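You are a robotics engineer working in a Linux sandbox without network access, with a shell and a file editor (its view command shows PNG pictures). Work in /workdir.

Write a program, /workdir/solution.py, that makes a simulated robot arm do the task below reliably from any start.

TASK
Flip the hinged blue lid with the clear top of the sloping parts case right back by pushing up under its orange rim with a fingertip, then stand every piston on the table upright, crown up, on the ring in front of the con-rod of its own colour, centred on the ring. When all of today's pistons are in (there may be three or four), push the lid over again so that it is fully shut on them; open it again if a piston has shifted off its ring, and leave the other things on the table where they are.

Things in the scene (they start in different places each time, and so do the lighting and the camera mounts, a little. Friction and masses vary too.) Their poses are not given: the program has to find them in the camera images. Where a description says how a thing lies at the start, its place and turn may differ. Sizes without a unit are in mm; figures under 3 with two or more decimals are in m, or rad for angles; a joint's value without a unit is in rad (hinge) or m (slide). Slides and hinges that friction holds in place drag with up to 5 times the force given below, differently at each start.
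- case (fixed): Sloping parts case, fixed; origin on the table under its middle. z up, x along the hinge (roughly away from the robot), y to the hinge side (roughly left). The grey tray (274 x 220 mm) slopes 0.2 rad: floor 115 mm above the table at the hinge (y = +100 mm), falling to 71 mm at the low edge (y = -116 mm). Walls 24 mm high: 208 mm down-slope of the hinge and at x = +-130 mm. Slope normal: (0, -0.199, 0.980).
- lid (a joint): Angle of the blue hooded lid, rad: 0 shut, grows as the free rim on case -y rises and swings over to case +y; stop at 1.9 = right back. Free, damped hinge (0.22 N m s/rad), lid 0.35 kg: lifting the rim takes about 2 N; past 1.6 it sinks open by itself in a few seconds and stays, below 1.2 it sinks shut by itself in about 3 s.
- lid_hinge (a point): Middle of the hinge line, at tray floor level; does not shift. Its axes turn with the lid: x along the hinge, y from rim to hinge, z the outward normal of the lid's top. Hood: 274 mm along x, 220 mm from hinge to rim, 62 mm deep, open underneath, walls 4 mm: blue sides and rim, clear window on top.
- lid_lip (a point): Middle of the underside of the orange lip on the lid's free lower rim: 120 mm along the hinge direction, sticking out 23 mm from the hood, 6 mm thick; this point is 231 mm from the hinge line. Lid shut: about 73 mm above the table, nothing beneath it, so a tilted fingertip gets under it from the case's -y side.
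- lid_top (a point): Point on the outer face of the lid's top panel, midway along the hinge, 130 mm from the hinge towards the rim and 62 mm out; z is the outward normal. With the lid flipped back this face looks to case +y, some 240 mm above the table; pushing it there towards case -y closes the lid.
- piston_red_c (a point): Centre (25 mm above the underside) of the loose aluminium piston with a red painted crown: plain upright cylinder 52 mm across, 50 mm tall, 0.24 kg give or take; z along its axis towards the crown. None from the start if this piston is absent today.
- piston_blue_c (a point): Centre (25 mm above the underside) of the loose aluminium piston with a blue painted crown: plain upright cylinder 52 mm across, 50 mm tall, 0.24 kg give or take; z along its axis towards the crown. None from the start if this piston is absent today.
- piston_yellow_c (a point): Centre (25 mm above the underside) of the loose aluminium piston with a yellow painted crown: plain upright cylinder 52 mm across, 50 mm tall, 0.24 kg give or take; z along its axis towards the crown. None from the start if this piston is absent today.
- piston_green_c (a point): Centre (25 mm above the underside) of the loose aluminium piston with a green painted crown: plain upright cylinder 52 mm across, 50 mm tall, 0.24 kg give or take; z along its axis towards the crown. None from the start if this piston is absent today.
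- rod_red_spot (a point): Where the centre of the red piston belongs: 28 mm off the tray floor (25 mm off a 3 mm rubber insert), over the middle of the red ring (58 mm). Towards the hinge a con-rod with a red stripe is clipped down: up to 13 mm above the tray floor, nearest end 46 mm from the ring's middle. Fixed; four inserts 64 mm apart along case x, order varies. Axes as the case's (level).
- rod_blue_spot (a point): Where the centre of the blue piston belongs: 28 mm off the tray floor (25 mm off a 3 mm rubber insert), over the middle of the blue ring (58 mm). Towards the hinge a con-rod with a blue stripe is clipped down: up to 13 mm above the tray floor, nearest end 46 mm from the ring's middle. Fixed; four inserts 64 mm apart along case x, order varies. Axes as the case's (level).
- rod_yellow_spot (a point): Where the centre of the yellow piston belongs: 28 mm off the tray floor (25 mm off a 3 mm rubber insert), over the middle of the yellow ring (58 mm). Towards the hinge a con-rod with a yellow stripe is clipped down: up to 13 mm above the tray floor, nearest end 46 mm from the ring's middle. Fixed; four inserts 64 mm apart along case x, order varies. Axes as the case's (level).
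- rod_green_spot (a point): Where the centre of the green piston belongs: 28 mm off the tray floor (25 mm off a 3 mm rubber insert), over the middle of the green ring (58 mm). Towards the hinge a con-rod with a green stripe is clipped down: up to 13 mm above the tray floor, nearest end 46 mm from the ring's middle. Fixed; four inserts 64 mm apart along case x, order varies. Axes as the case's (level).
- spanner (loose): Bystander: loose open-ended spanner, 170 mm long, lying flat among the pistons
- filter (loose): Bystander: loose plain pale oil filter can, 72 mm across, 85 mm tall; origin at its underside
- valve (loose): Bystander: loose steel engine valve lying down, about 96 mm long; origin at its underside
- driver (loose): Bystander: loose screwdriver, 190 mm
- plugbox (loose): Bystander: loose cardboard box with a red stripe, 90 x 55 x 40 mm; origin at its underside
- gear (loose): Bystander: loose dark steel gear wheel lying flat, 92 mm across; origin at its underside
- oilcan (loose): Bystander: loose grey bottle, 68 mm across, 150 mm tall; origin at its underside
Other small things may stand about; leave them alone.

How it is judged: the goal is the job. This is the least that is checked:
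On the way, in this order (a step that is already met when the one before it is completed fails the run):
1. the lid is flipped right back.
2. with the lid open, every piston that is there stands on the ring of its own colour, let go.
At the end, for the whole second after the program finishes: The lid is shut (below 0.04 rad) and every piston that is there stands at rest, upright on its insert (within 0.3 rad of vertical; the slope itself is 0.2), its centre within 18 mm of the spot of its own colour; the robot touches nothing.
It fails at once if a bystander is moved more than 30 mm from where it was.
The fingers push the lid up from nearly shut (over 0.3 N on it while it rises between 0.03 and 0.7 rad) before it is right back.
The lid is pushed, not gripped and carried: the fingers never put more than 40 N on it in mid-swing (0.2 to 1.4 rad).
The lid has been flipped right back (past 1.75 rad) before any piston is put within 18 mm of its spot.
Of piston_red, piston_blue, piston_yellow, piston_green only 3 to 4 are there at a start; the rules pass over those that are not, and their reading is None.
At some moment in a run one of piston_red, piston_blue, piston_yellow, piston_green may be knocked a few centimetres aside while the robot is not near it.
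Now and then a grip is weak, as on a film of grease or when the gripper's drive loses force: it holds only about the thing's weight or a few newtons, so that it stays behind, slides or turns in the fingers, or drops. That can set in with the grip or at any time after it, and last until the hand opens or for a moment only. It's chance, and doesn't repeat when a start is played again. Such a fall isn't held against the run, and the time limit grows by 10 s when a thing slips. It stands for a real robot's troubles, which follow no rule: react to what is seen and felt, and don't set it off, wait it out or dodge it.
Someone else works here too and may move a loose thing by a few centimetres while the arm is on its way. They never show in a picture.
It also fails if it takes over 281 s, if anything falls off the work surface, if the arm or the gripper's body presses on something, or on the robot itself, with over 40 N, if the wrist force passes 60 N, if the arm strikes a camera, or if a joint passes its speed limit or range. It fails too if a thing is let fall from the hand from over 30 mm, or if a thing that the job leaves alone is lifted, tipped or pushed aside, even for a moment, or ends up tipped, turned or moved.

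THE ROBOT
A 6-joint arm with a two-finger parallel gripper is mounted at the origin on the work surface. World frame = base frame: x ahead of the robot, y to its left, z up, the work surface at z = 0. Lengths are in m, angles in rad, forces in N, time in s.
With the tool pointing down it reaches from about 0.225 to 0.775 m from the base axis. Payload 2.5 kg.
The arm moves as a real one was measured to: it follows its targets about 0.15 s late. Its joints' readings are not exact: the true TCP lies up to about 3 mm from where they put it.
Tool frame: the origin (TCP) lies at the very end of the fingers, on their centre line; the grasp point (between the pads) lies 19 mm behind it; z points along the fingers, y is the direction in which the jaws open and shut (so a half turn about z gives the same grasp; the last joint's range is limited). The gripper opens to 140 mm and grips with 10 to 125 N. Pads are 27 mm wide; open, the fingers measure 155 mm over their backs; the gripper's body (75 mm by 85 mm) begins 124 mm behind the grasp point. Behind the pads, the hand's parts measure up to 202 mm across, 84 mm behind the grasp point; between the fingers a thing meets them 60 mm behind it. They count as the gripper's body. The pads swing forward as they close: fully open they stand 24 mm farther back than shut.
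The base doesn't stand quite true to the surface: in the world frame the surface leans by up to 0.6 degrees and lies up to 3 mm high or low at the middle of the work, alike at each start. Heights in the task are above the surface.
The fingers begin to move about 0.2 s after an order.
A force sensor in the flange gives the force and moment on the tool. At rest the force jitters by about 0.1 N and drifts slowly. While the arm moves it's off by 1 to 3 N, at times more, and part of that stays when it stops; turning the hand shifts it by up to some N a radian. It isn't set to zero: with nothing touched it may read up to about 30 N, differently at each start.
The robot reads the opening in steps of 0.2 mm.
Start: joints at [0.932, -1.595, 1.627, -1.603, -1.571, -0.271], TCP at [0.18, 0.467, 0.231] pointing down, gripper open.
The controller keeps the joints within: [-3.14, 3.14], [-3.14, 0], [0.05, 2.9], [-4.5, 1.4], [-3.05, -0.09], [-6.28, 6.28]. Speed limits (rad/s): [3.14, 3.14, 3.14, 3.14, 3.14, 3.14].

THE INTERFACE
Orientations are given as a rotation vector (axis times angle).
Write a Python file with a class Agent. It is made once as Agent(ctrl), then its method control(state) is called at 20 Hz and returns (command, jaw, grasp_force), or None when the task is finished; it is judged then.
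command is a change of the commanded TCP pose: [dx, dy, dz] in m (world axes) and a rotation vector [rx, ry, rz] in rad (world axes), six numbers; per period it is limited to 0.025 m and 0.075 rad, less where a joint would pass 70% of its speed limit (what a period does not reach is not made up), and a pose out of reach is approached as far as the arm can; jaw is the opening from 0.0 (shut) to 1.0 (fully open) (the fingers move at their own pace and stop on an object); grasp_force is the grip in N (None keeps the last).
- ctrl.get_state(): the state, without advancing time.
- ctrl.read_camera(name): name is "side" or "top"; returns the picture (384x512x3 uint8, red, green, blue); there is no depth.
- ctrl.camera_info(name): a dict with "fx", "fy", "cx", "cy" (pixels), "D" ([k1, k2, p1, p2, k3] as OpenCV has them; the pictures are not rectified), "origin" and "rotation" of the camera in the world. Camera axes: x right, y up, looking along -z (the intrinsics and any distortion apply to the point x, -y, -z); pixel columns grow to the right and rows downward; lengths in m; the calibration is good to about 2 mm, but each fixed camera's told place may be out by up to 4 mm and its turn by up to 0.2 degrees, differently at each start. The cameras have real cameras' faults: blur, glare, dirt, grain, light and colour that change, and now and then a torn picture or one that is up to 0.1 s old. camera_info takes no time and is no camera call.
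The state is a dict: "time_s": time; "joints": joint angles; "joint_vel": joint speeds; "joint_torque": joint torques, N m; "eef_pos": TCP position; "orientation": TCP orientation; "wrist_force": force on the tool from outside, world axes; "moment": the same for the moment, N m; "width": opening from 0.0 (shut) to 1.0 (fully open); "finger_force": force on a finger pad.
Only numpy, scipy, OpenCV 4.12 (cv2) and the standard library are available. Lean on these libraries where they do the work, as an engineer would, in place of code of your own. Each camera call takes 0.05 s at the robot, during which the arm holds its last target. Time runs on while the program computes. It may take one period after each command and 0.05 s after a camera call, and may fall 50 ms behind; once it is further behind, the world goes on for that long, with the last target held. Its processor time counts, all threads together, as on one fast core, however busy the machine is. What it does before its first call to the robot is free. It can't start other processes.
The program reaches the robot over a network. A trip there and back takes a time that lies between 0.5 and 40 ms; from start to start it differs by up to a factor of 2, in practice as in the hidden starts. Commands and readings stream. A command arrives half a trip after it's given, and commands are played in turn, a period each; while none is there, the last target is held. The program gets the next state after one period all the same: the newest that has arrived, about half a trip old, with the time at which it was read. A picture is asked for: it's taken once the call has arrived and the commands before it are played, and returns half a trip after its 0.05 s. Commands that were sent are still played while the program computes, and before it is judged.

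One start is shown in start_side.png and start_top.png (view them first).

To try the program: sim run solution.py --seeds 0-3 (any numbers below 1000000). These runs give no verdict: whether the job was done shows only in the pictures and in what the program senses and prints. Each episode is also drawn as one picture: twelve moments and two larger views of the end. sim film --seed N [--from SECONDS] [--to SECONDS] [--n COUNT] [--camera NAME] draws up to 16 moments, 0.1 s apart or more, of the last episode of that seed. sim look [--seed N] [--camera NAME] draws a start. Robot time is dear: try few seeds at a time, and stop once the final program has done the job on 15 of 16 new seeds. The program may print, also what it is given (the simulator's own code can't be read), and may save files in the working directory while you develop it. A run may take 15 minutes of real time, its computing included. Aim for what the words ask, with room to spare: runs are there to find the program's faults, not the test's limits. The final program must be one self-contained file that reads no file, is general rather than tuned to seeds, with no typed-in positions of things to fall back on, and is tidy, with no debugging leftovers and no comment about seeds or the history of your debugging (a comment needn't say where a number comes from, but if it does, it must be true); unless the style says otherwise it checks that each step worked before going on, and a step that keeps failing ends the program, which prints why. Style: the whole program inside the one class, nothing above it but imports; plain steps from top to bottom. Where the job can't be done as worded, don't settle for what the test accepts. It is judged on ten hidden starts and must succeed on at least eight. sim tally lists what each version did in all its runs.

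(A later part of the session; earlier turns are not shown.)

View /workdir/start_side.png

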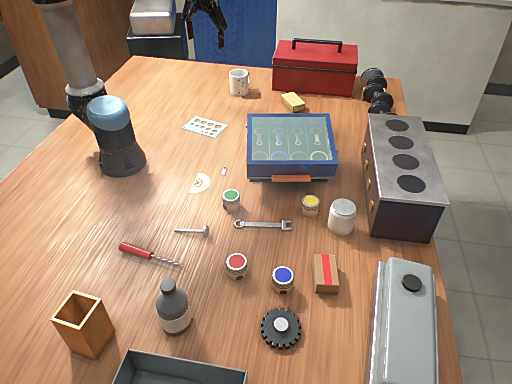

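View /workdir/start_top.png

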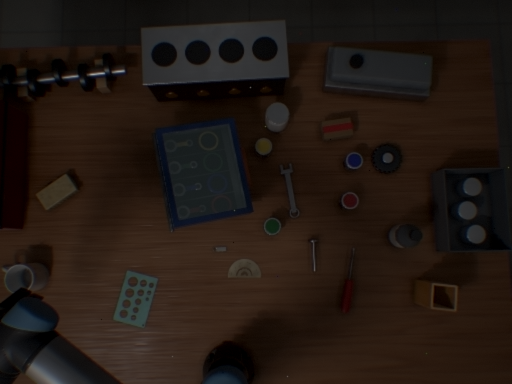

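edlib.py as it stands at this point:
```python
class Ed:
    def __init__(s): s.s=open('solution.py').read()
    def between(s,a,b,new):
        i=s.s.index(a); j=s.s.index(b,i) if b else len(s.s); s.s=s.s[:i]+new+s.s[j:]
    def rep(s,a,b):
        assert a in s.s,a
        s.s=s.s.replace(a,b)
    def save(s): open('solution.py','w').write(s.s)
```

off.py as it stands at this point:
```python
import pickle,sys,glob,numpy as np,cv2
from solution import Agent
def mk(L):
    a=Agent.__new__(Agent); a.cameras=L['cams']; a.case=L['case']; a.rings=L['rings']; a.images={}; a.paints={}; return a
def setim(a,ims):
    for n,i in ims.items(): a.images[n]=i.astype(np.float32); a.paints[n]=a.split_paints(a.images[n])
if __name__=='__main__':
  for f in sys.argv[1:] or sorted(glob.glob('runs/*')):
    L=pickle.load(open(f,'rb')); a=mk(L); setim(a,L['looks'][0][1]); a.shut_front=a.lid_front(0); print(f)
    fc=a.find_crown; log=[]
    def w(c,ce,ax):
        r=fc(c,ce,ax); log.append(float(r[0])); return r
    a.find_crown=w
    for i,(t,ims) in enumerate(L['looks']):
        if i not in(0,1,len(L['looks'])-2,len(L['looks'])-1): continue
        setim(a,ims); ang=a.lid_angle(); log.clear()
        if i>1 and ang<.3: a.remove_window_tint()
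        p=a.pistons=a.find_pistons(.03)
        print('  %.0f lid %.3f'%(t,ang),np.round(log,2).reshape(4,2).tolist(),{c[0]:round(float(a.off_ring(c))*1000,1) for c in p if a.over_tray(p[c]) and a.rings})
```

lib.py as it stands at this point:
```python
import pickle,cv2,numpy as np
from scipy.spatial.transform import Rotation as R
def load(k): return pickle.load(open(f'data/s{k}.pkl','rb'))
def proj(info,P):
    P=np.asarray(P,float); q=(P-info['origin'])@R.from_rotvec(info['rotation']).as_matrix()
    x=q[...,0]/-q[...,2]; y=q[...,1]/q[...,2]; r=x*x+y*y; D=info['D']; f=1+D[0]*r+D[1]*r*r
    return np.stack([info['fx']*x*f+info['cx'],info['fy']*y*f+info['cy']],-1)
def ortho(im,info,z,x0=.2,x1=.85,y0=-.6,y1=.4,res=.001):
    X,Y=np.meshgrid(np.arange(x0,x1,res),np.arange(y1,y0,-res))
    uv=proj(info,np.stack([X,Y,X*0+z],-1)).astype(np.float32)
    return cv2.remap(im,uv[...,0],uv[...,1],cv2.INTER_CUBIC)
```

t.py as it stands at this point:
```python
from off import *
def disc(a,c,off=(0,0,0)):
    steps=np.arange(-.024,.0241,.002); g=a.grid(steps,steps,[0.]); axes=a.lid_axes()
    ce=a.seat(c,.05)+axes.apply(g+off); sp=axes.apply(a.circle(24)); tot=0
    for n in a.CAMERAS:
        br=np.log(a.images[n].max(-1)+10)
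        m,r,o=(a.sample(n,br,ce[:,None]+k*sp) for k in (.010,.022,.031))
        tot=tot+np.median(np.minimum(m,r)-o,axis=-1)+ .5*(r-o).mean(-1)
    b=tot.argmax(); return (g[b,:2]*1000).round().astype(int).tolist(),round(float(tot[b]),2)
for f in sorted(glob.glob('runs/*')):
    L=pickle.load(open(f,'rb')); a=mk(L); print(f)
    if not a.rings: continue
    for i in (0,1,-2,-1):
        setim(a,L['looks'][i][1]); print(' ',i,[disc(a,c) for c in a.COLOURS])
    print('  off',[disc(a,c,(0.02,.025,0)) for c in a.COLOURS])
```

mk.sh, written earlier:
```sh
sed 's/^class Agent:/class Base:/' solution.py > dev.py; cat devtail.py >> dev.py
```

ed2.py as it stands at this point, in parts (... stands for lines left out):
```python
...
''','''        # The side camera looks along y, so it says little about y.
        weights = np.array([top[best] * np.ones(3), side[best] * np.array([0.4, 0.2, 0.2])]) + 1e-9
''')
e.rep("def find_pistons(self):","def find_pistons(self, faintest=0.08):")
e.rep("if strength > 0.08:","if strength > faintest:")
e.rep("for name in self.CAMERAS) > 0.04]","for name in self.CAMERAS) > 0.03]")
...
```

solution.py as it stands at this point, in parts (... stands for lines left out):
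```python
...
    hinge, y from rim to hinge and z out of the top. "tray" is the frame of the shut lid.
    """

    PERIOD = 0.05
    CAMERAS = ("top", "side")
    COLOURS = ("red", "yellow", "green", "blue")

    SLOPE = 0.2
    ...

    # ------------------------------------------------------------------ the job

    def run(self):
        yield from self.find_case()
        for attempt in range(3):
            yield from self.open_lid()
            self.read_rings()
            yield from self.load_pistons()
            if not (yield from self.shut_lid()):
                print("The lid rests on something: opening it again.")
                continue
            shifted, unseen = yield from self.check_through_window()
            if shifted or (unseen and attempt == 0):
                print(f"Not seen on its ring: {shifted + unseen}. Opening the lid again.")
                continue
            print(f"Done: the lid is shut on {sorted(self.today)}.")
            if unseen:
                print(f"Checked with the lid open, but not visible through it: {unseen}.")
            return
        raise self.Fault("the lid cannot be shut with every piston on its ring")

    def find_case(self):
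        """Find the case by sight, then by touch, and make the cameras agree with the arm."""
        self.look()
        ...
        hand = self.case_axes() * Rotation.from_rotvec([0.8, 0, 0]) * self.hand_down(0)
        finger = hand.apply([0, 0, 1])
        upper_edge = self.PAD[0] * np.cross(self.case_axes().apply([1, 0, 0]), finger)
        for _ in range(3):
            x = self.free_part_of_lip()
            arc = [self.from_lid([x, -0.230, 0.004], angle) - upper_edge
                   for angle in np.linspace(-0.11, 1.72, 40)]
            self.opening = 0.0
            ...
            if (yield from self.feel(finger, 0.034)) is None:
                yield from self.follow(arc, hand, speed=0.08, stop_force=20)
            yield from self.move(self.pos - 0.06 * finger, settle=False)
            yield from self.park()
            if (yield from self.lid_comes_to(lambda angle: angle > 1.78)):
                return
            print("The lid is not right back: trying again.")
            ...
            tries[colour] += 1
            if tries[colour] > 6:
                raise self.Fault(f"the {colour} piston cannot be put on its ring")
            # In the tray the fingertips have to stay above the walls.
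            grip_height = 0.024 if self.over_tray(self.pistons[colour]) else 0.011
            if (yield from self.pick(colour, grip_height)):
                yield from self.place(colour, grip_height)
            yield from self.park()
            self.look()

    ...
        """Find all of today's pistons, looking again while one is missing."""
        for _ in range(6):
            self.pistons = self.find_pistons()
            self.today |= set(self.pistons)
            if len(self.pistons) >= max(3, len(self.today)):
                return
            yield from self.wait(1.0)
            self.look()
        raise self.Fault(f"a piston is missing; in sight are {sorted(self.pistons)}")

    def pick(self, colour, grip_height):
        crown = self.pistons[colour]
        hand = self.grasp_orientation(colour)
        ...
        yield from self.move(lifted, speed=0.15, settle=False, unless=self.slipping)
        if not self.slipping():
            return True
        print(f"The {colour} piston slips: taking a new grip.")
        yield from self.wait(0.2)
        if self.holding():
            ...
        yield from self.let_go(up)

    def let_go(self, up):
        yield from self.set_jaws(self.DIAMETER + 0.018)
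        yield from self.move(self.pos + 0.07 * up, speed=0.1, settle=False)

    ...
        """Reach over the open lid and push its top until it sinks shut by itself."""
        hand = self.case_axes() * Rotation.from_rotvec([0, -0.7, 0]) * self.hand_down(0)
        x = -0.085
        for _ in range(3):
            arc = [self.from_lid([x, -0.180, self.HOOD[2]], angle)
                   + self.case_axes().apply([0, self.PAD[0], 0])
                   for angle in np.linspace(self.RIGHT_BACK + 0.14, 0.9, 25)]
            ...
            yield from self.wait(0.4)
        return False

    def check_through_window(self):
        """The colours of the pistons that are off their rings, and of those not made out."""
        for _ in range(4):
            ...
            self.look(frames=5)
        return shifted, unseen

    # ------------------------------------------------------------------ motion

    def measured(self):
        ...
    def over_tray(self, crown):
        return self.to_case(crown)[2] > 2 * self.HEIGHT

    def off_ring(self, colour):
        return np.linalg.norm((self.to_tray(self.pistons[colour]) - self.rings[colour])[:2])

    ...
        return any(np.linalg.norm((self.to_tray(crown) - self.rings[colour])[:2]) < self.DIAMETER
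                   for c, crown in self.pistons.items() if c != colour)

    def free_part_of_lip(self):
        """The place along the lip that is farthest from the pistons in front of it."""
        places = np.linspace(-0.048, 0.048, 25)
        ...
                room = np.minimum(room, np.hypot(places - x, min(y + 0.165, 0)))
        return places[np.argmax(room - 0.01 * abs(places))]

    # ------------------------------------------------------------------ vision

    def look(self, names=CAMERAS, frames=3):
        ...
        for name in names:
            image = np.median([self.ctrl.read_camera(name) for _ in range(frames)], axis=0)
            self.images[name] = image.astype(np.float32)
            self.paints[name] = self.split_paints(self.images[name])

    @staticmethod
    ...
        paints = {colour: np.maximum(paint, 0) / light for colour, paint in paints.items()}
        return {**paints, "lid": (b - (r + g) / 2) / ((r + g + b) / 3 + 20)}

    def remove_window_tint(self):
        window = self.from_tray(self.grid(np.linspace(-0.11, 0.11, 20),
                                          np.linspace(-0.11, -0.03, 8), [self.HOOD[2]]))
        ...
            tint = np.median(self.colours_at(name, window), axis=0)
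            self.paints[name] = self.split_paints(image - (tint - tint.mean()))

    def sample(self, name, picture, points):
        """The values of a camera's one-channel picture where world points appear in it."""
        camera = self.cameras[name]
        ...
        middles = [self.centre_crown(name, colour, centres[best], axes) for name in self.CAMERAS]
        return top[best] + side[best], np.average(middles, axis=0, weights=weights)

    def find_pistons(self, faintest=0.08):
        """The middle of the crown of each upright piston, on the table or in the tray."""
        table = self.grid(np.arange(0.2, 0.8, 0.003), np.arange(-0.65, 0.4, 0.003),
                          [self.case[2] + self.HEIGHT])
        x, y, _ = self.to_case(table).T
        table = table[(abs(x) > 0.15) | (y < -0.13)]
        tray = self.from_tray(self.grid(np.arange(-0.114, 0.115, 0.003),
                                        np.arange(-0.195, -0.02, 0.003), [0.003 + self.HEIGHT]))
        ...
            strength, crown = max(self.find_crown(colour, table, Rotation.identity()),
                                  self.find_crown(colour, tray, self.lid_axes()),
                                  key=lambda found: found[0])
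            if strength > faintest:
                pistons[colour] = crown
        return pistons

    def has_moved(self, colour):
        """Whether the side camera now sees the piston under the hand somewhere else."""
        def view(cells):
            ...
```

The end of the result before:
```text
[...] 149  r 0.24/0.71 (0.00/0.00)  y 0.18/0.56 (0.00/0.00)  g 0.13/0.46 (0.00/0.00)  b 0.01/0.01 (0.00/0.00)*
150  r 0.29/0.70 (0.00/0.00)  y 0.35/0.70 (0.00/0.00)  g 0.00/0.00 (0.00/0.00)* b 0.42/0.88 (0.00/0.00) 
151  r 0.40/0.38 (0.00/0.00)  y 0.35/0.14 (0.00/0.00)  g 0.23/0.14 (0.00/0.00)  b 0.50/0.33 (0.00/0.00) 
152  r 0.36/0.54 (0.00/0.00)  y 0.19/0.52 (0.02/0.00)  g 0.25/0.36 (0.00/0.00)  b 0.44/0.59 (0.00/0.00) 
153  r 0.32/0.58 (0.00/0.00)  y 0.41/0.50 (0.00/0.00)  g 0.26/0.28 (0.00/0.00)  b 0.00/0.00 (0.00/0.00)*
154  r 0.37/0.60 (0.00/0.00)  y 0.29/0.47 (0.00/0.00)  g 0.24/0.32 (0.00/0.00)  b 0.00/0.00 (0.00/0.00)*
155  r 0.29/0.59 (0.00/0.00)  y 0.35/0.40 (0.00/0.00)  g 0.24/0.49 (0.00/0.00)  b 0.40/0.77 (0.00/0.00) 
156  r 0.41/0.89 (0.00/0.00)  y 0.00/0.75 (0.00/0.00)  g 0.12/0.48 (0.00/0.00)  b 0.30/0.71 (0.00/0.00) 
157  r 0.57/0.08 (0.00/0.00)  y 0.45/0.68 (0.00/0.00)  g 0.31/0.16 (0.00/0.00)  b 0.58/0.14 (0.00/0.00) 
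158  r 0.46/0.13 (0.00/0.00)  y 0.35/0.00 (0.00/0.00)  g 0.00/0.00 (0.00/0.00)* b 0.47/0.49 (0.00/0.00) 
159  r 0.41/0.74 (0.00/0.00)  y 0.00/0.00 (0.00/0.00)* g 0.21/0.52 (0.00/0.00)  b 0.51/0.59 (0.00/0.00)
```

```bash
cd /workdir; python3 -c "
import cv2,numpy as np
cv2.imwrite('pics/z.png',np.vstack([cv2.resize(np.hstack([cv2.imread(f'looks/{s}_top.png')[90:290,180:440],cv2.imread(f'looks/{s}_side.png')[140:340,150:400]]),None,fx=2.4,fy=2.4,interpolation=cv2.INTER_CUBIC) for s in (101,110,156)]))
S=[105,106,109,111,113,114,118,120,123,128,129,133,140,141,142,143,144,145,147,148,149,150,153,154,158,159,101,130]
I=[cv2.imread(f'looks/{s}_side.png')[90:330,150:400] for s in S]
cv2.imwrite('pics/z2.png',np.vstack([np.hstack(I[i:i+7]) for i in range(0,28,7)]))"
```

View /workdir/pics/z.png

View /workdir/pics/z2.png

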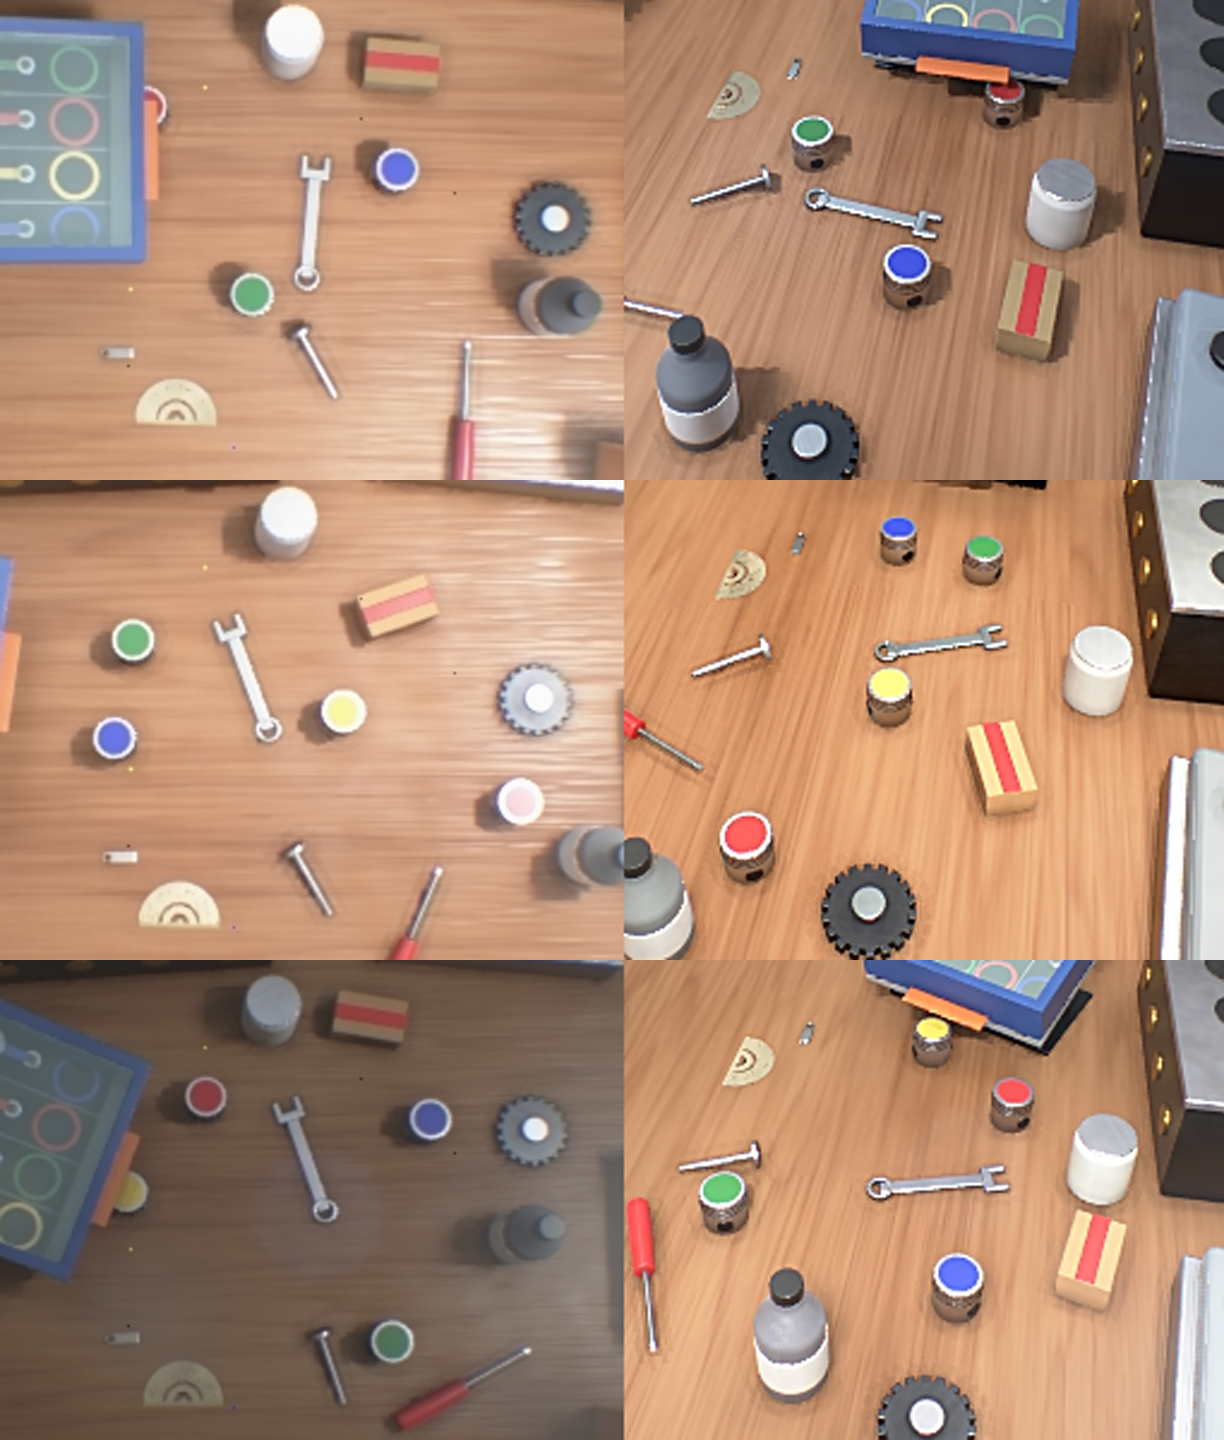

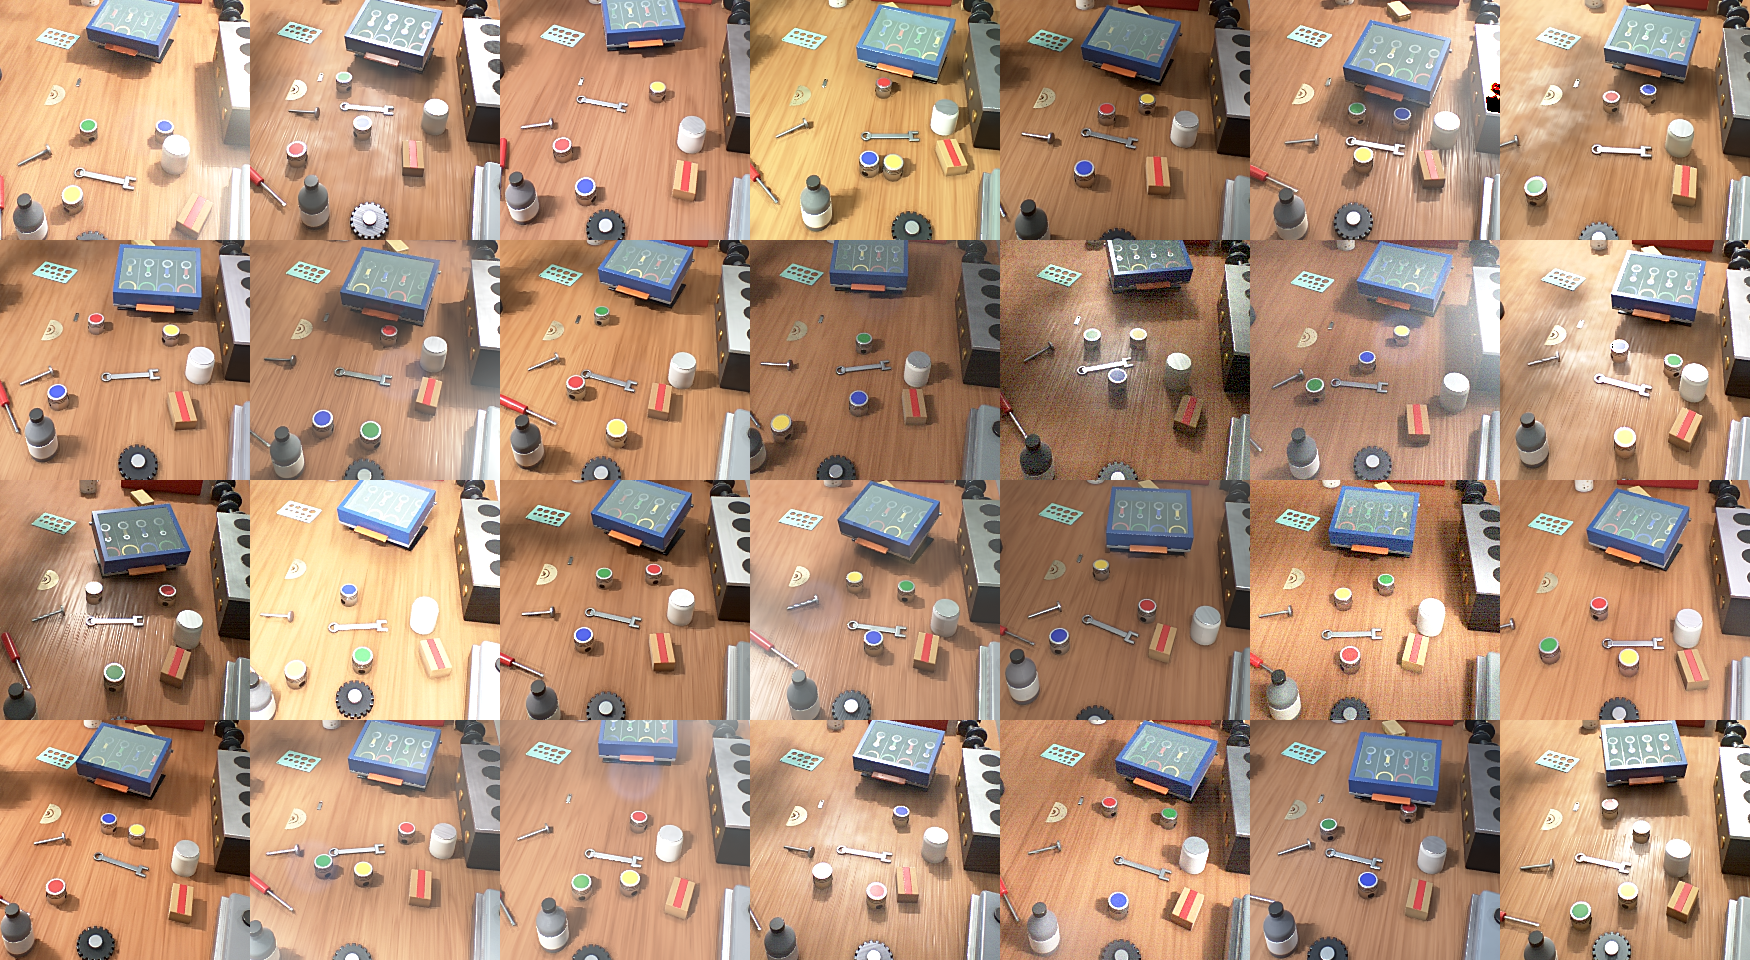

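```bash
cd /workdir; cat > ed3.py <<'E'
from edlib import Ed
e=Ed()
e.between("    def run(self):","    def find_case",'''    def run(self):
        yield from self.find_case()
        while self.state["time_s"] < self.LAST_OPENING:
            yield from self.open_lid()
            self.read_rings()
            yield from self.load_pistons()
            if not (yield from self.shut_lid()):
                print("The lid rests on something.")
                continue
            shifted = [c for c in sorted(self.today) if self.seated_crown(c) is None]
            if not shifted:
                print(f"Done: the lid is shut on {sorted(self.today)}.")
                return
            print(f"Shifted off its ring: {shifted}.")
        raise self.Fault("no time is left to open the lid again")

''')
e.rep('''    PERIOD = 0.05
''','''    PERIOD = 0.05
    LAST_OPENING = 220.0                        # s; later there is no time to shut the lid again
''')
e.between("    def check_through_window","    # ------------------------------------------------------------------ motion","")
e.between("    def remove_window_tint","    def sample(","")
e.rep("def find_pistons(self, faintest=0.08):","def find_pistons(self):")
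e.rep("if strength > faintest:","if strength > 0.07:")
e.rep("(y < -0.13)]","(y < -0.10)]")
e.rep('''    def has_moved(self''','''    def seated_crown(self, colour):
        """The crown over this colour's ring, or None.

        Goes by brightness alone, since glare and the lid's window wash the paint out.
        """
        steps = np.arange(-0.024, 0.0241, 0.002)
        offsets = self.grid(steps, steps, [0.0])
        centres = self.seat(colour, self.HEIGHT) + self.lid_axes().apply(offsets)
        spokes = self.lid_axes().apply(self.circle(24))
        match = 0
        for name, image in self.images.items():
            light = np.log(image.max(-1) + 10)
            middle, rim, outer = (self.sample(name, light, centres[:, None] + radius * spokes)
                                  for radius in (0.010, 0.022, 0.031))
            match += np.median(np.minimum(middle, rim) - outer, -1) + 0.5 * (rim - outer).mean(-1)
        best = np.argmax(match)
        if match[best] > 0.2 and np.linalg.norm(offsets[best]) < 0.010:
            return centres[best]
        return None

    def has_moved(self''')
e.rep('''            self.today |= set(self.pistons)
''','''            for colour in self.today - set(self.pistons):
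                crown = self.seated_crown(colour)
                if crown is not None:
                    self.pistons[colour] = crown
            self.today |= set(self.pistons)
''')
e.rep('''        for _ in range(3):
            x = self.free_part_of_lip()
''','''        tried = []
        for _ in range(4):
            x = self.free_part_of_lip(tried)
            tried.append(x)
''')
e.between("    def free_part_of_lip","    # ------------------------------------------------------------------ vision",'''    def free_part_of_lip(self, tried):
        """The place along the lip farthest from the pistons near it and from failed tries."""
        places = np.linspace(-0.048, 0.048, 25)
        room = [np.full(len(places), 0.06)] + [abs(places - x) + 0.02 for x in tried]
        for crown in self.pistons.values():
            x, y, _ = self.to_case(crown)
            if not self.over_tray(crown):
                room.append(np.hypot(places - x, min(y + 0.165, 0)))
        return places[np.argmax(np.min(room, axis=0) - 0.01 * abs(places))]

''')
e.rep('''    def off_ring(self''','''    def under_tray(self, crown):
        """Whether the tray's low edge is in the way of lifting this piston."""
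        x, y, _ = self.to_case(crown)
        return not self.over_tray(crown) and abs(x) < 0.168 and -0.153 < y < 0

    def off_ring(self''')
e.between("            # In the tray the fingertips","            yield from self.park()\n            self.look()",'''            if self.under_tray(self.pistons[colour]):
                yield from self.draw_out(colour)
            else:
                yield from self.bring_to_ring(colour)
''')
e.between("    def pick(self, colour","        print(f\"The {colour} piston slips",'''    def draw_out(self, colour):
        """Slide a piston out from under the tray's edge, with the hand leaning away from it."""
        crown = self.pistons[colour]
        hand = self.case_axes() * Rotation.from_rotvec([0.5, 0, 0]) * self.hand_down(0)
        back = hand.apply([0, 0, -1])
        grip = crown - [0, 0, 0.02] - 0.016 * back
        if (yield from self.grasp(colour, grip, hand, 0.044)):
            out = self.case_axes().apply([0, -0.168 - self.to_case(crown)[1], 0])
            yield from self.move(self.pos + [0, 0, 0.002], settle=False)
            yield from self.move(self.pos + out, speed=0.02, stop_force=10)
            yield from self.let_go(back)

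    def bring_to_ring(self, colour):
        crown = self.pistons[colour]
        hand = self.grasp_orientation(colour)
        # In the tray the fingertips have to stay above the walls.
        grip_height = 0.024 if self.over_tray(crown) else 0.011
        depth = self.HEIGHT - grip_height
        if (yield from self.grasp(colour, crown + hand.apply([0, 0, depth]), hand, depth)):
            if (yield from self.lift(colour, grip_height)):
                yield from self.place(colour, grip_height)

    def grasp(self, colour, grip, hand, depth):
        """Grip a piston at `grip`, creeping where the fingertips could land on it, `depth` short."""
        back = hand.apply([0, 0, -1])
        self.opening = self.DIAMETER + 0.022
        yield from self.travel(grip + (depth + 0.125) * back, hand)
        if self.has_moved(colour):
            print(f"The {colour} piston has been moved: looking again.")
            return False
        yield from self.move(grip + (depth + 0.004) * back, speed=0.15)
        if (yield from self.feel(-back, 0.017)) is None:
            if not (yield from self.move(grip, speed=0.025, stop_force=6)):
                yield from self.set_jaws(0.0)
                if self.holding():
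                    return True
        print(f"Missed the {colour} piston.")
        yield from self.let_go(back)
        return False

    def lift(self, colour, grip_height):
        """Raise the piston to carrying height; put it back if the grip gives way."""
        grip, up = self.pos, self.rot.apply([0, 0, -1])
        lifted = grip + 0.06 * up
        lifted[2] = max(lifted[2], self.seat(colour, grip_height + self.HOVER)[2])
        yield from self.move(lifted, speed=0.15, settle=False, unless=self.slipping)
        if not self.slipping():
            return True
''')
e.rep("        yield from self.set_jaws(self.DIAMETER + 0.018)","        yield from self.set_jaws(self.DIAMETER + 0.02)")
e.rep("            self.paints[name] = self.split_paints(self.images[name])","            self.paints[name] = self.split_paints(self.images[name])")
e.save()
E
python3 ed3.py; sh mk.sh
cat > t.py <<'E'
from off import *
from lib import load,proj
cams={n:dict(load(3)[n+'_info'],origin=np.mean([load(k)[n+'_info']['origin'] for k in range(12)],0),rotation=np.mean([load(k)[n+'_info']['rotation'] for k in range(12)],0)) for n in('top','side')}
out=[]
for s in list(range(100,160)):
    a=mk(dict(cams=cams,case=None,rings={})); a.CAMERAS=('top','top'); im=cv2.imread(f'looks/{s}_top.png'); setim(a,{'top':im[...,::-1]})
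    a.case=a.fit_case('top',a.search_case()); a.pistons=a.find_pistons()
    v=cv2.resize(np.clip(im*(130/im[100:300,200:420].mean()),0,255).astype(np.uint8),None,fx=2,fy=2,interpolation=cv2.INTER_CUBIC)
    for c,p in a.pistons.items():
        h=a.grasp_orientation(c)
        for sg in(-1,1):
            q=proj(cams['top'],p+h.apply([[x,sg*y,.03] for x,y in((-.0135,.037),(.0135,.037),(.0135,.047),(-.0135,.047))]))*2+.5
            cv2.polylines(v,[q.round().astype(np.int32)],True,(255,0,255),1)
    print(s,a.case.round(2),end='; ')
    out.append(v[170:570,420:880])
for j in range(3): cv2.imwrite(f'pics/g{j}.png',np.vstack([np.hstack(out[j*20+i:j*20+i+4]) for i in range(0,20,4)]))
E
python3 t.py
```

View /workdir/pics/g0.png

View /workdir/pics/g1.png

```text
100 [ 0.57  0.18  0.   -0.  ]; 101 [0.61 0.1  0.   0.02]; 102 [ 0.57  0.25  0.   -0.27]; 103 [0.58 0.14 0.   0.2 ]; 104 [ 0.61  0.16  0.   -0.19]; 105 [ 0.52  0.25  0.   -0.28]; 106 [ 0.58  0.18  0.   -0.21]; 107 [ 0.58  0.21  0.   -0.1 ]; 108 [0.58 0.19 0.   0.04]; 109 [0.53 0.32 0.   0.29]; 110 [ 0.56  0.27  0.   -0.12]; 111 [ 0.6   0.17  0.   -0.2 ]; 112 [0.52 0.3  0.   0.04]; 113 [ 0.54  0.15  0.   -0.23]; 114 [ 0.6   0.04  0.   -0.22]; 115 [ 0.58  0.09  0.   -0.27]; 116 [ 0.56  0.14  0.   -0.11]; 117 [ 0.55  0.15  0.   -0.34]; 118 [ 0.6   0.16  0.   -0.1 ]; 119 [ 0.59  0.24  0.   -0.29]; 120 [0.61 0.16 0.   0.05]; 121 [0.56 0.22 0.   0.3 ]; 122 [ 0.56  0.14  0.   -0.12]; 123 [ 0.56  0.12  0.   -0.13]; 124 [ 0.54  0.28  0.   -0.13]; 125 [0.58 0.16 0.   0.27]; 126 [0.58 0.26 0.   0.37]; 127 [0.49 0.29 0.   0.21]; 128 [ 0.57  0.25  0.   -0.24]; 129 [0.46 0.24 0.   0.13]; 130 [0.53 0.25 0.   0.27]; 131 [ 0.56  0.09  0.   -0.6 ]; 132 [0.52 0.27 0.   0.24]; 133 [0.51 0.27 0.   0.37]; 134 [ 0.52  0.24  0.   -0.08]; 135 [0.56 0.09 0.   0.32]; 136 [ 0.57  0.19  0.   -0.17]; 137 [0.56 0.26 0.   0.56]; 138 [0.55 0.21 0.   0.52]; 139 [ 0.56  0.08  0.   -0.03]; 140 [ 0.59  0.23  0.   -0.22]; 141 [ 0.59  0.14  0.   -0.06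]; 142 [0.57 0.1  0.   0.4 ]; 143 [ 0.56  0.2   0.   -0.34]; 144 [ 0.56  0.21  0.   -0.39]; 145 [ 0.55  0.17  0.   -0.42]; 146 [ 0.56  0.26  0.   -0.17]; 147 [0.55 0.15 0.   0.13]; 148 [ 0.5   0.17  0.   -0.  ]; 149 [ 0.57  0.14  0.   -0.34]; 150 [ 0.51  0.19  0.   -0.23]; 151 [ 0.59  0.23  0.   -0.06]; 152 [0.54 0.26 0.   0.1 ]; 153 [ 0.59  0.23  0.   -0.22]; 154 [0.55 0.33 0.   0.06]; 155 [0.56 0.17 0.   0.08]; 156 [ 0.57  0.13  0.   -0.35]; 157 [0.49 0.29 0.   0.04]; 158 [ 0.58  0.25  0.   -0.19]; 159 [ 0.6   0.17  0.   -0.31];
```

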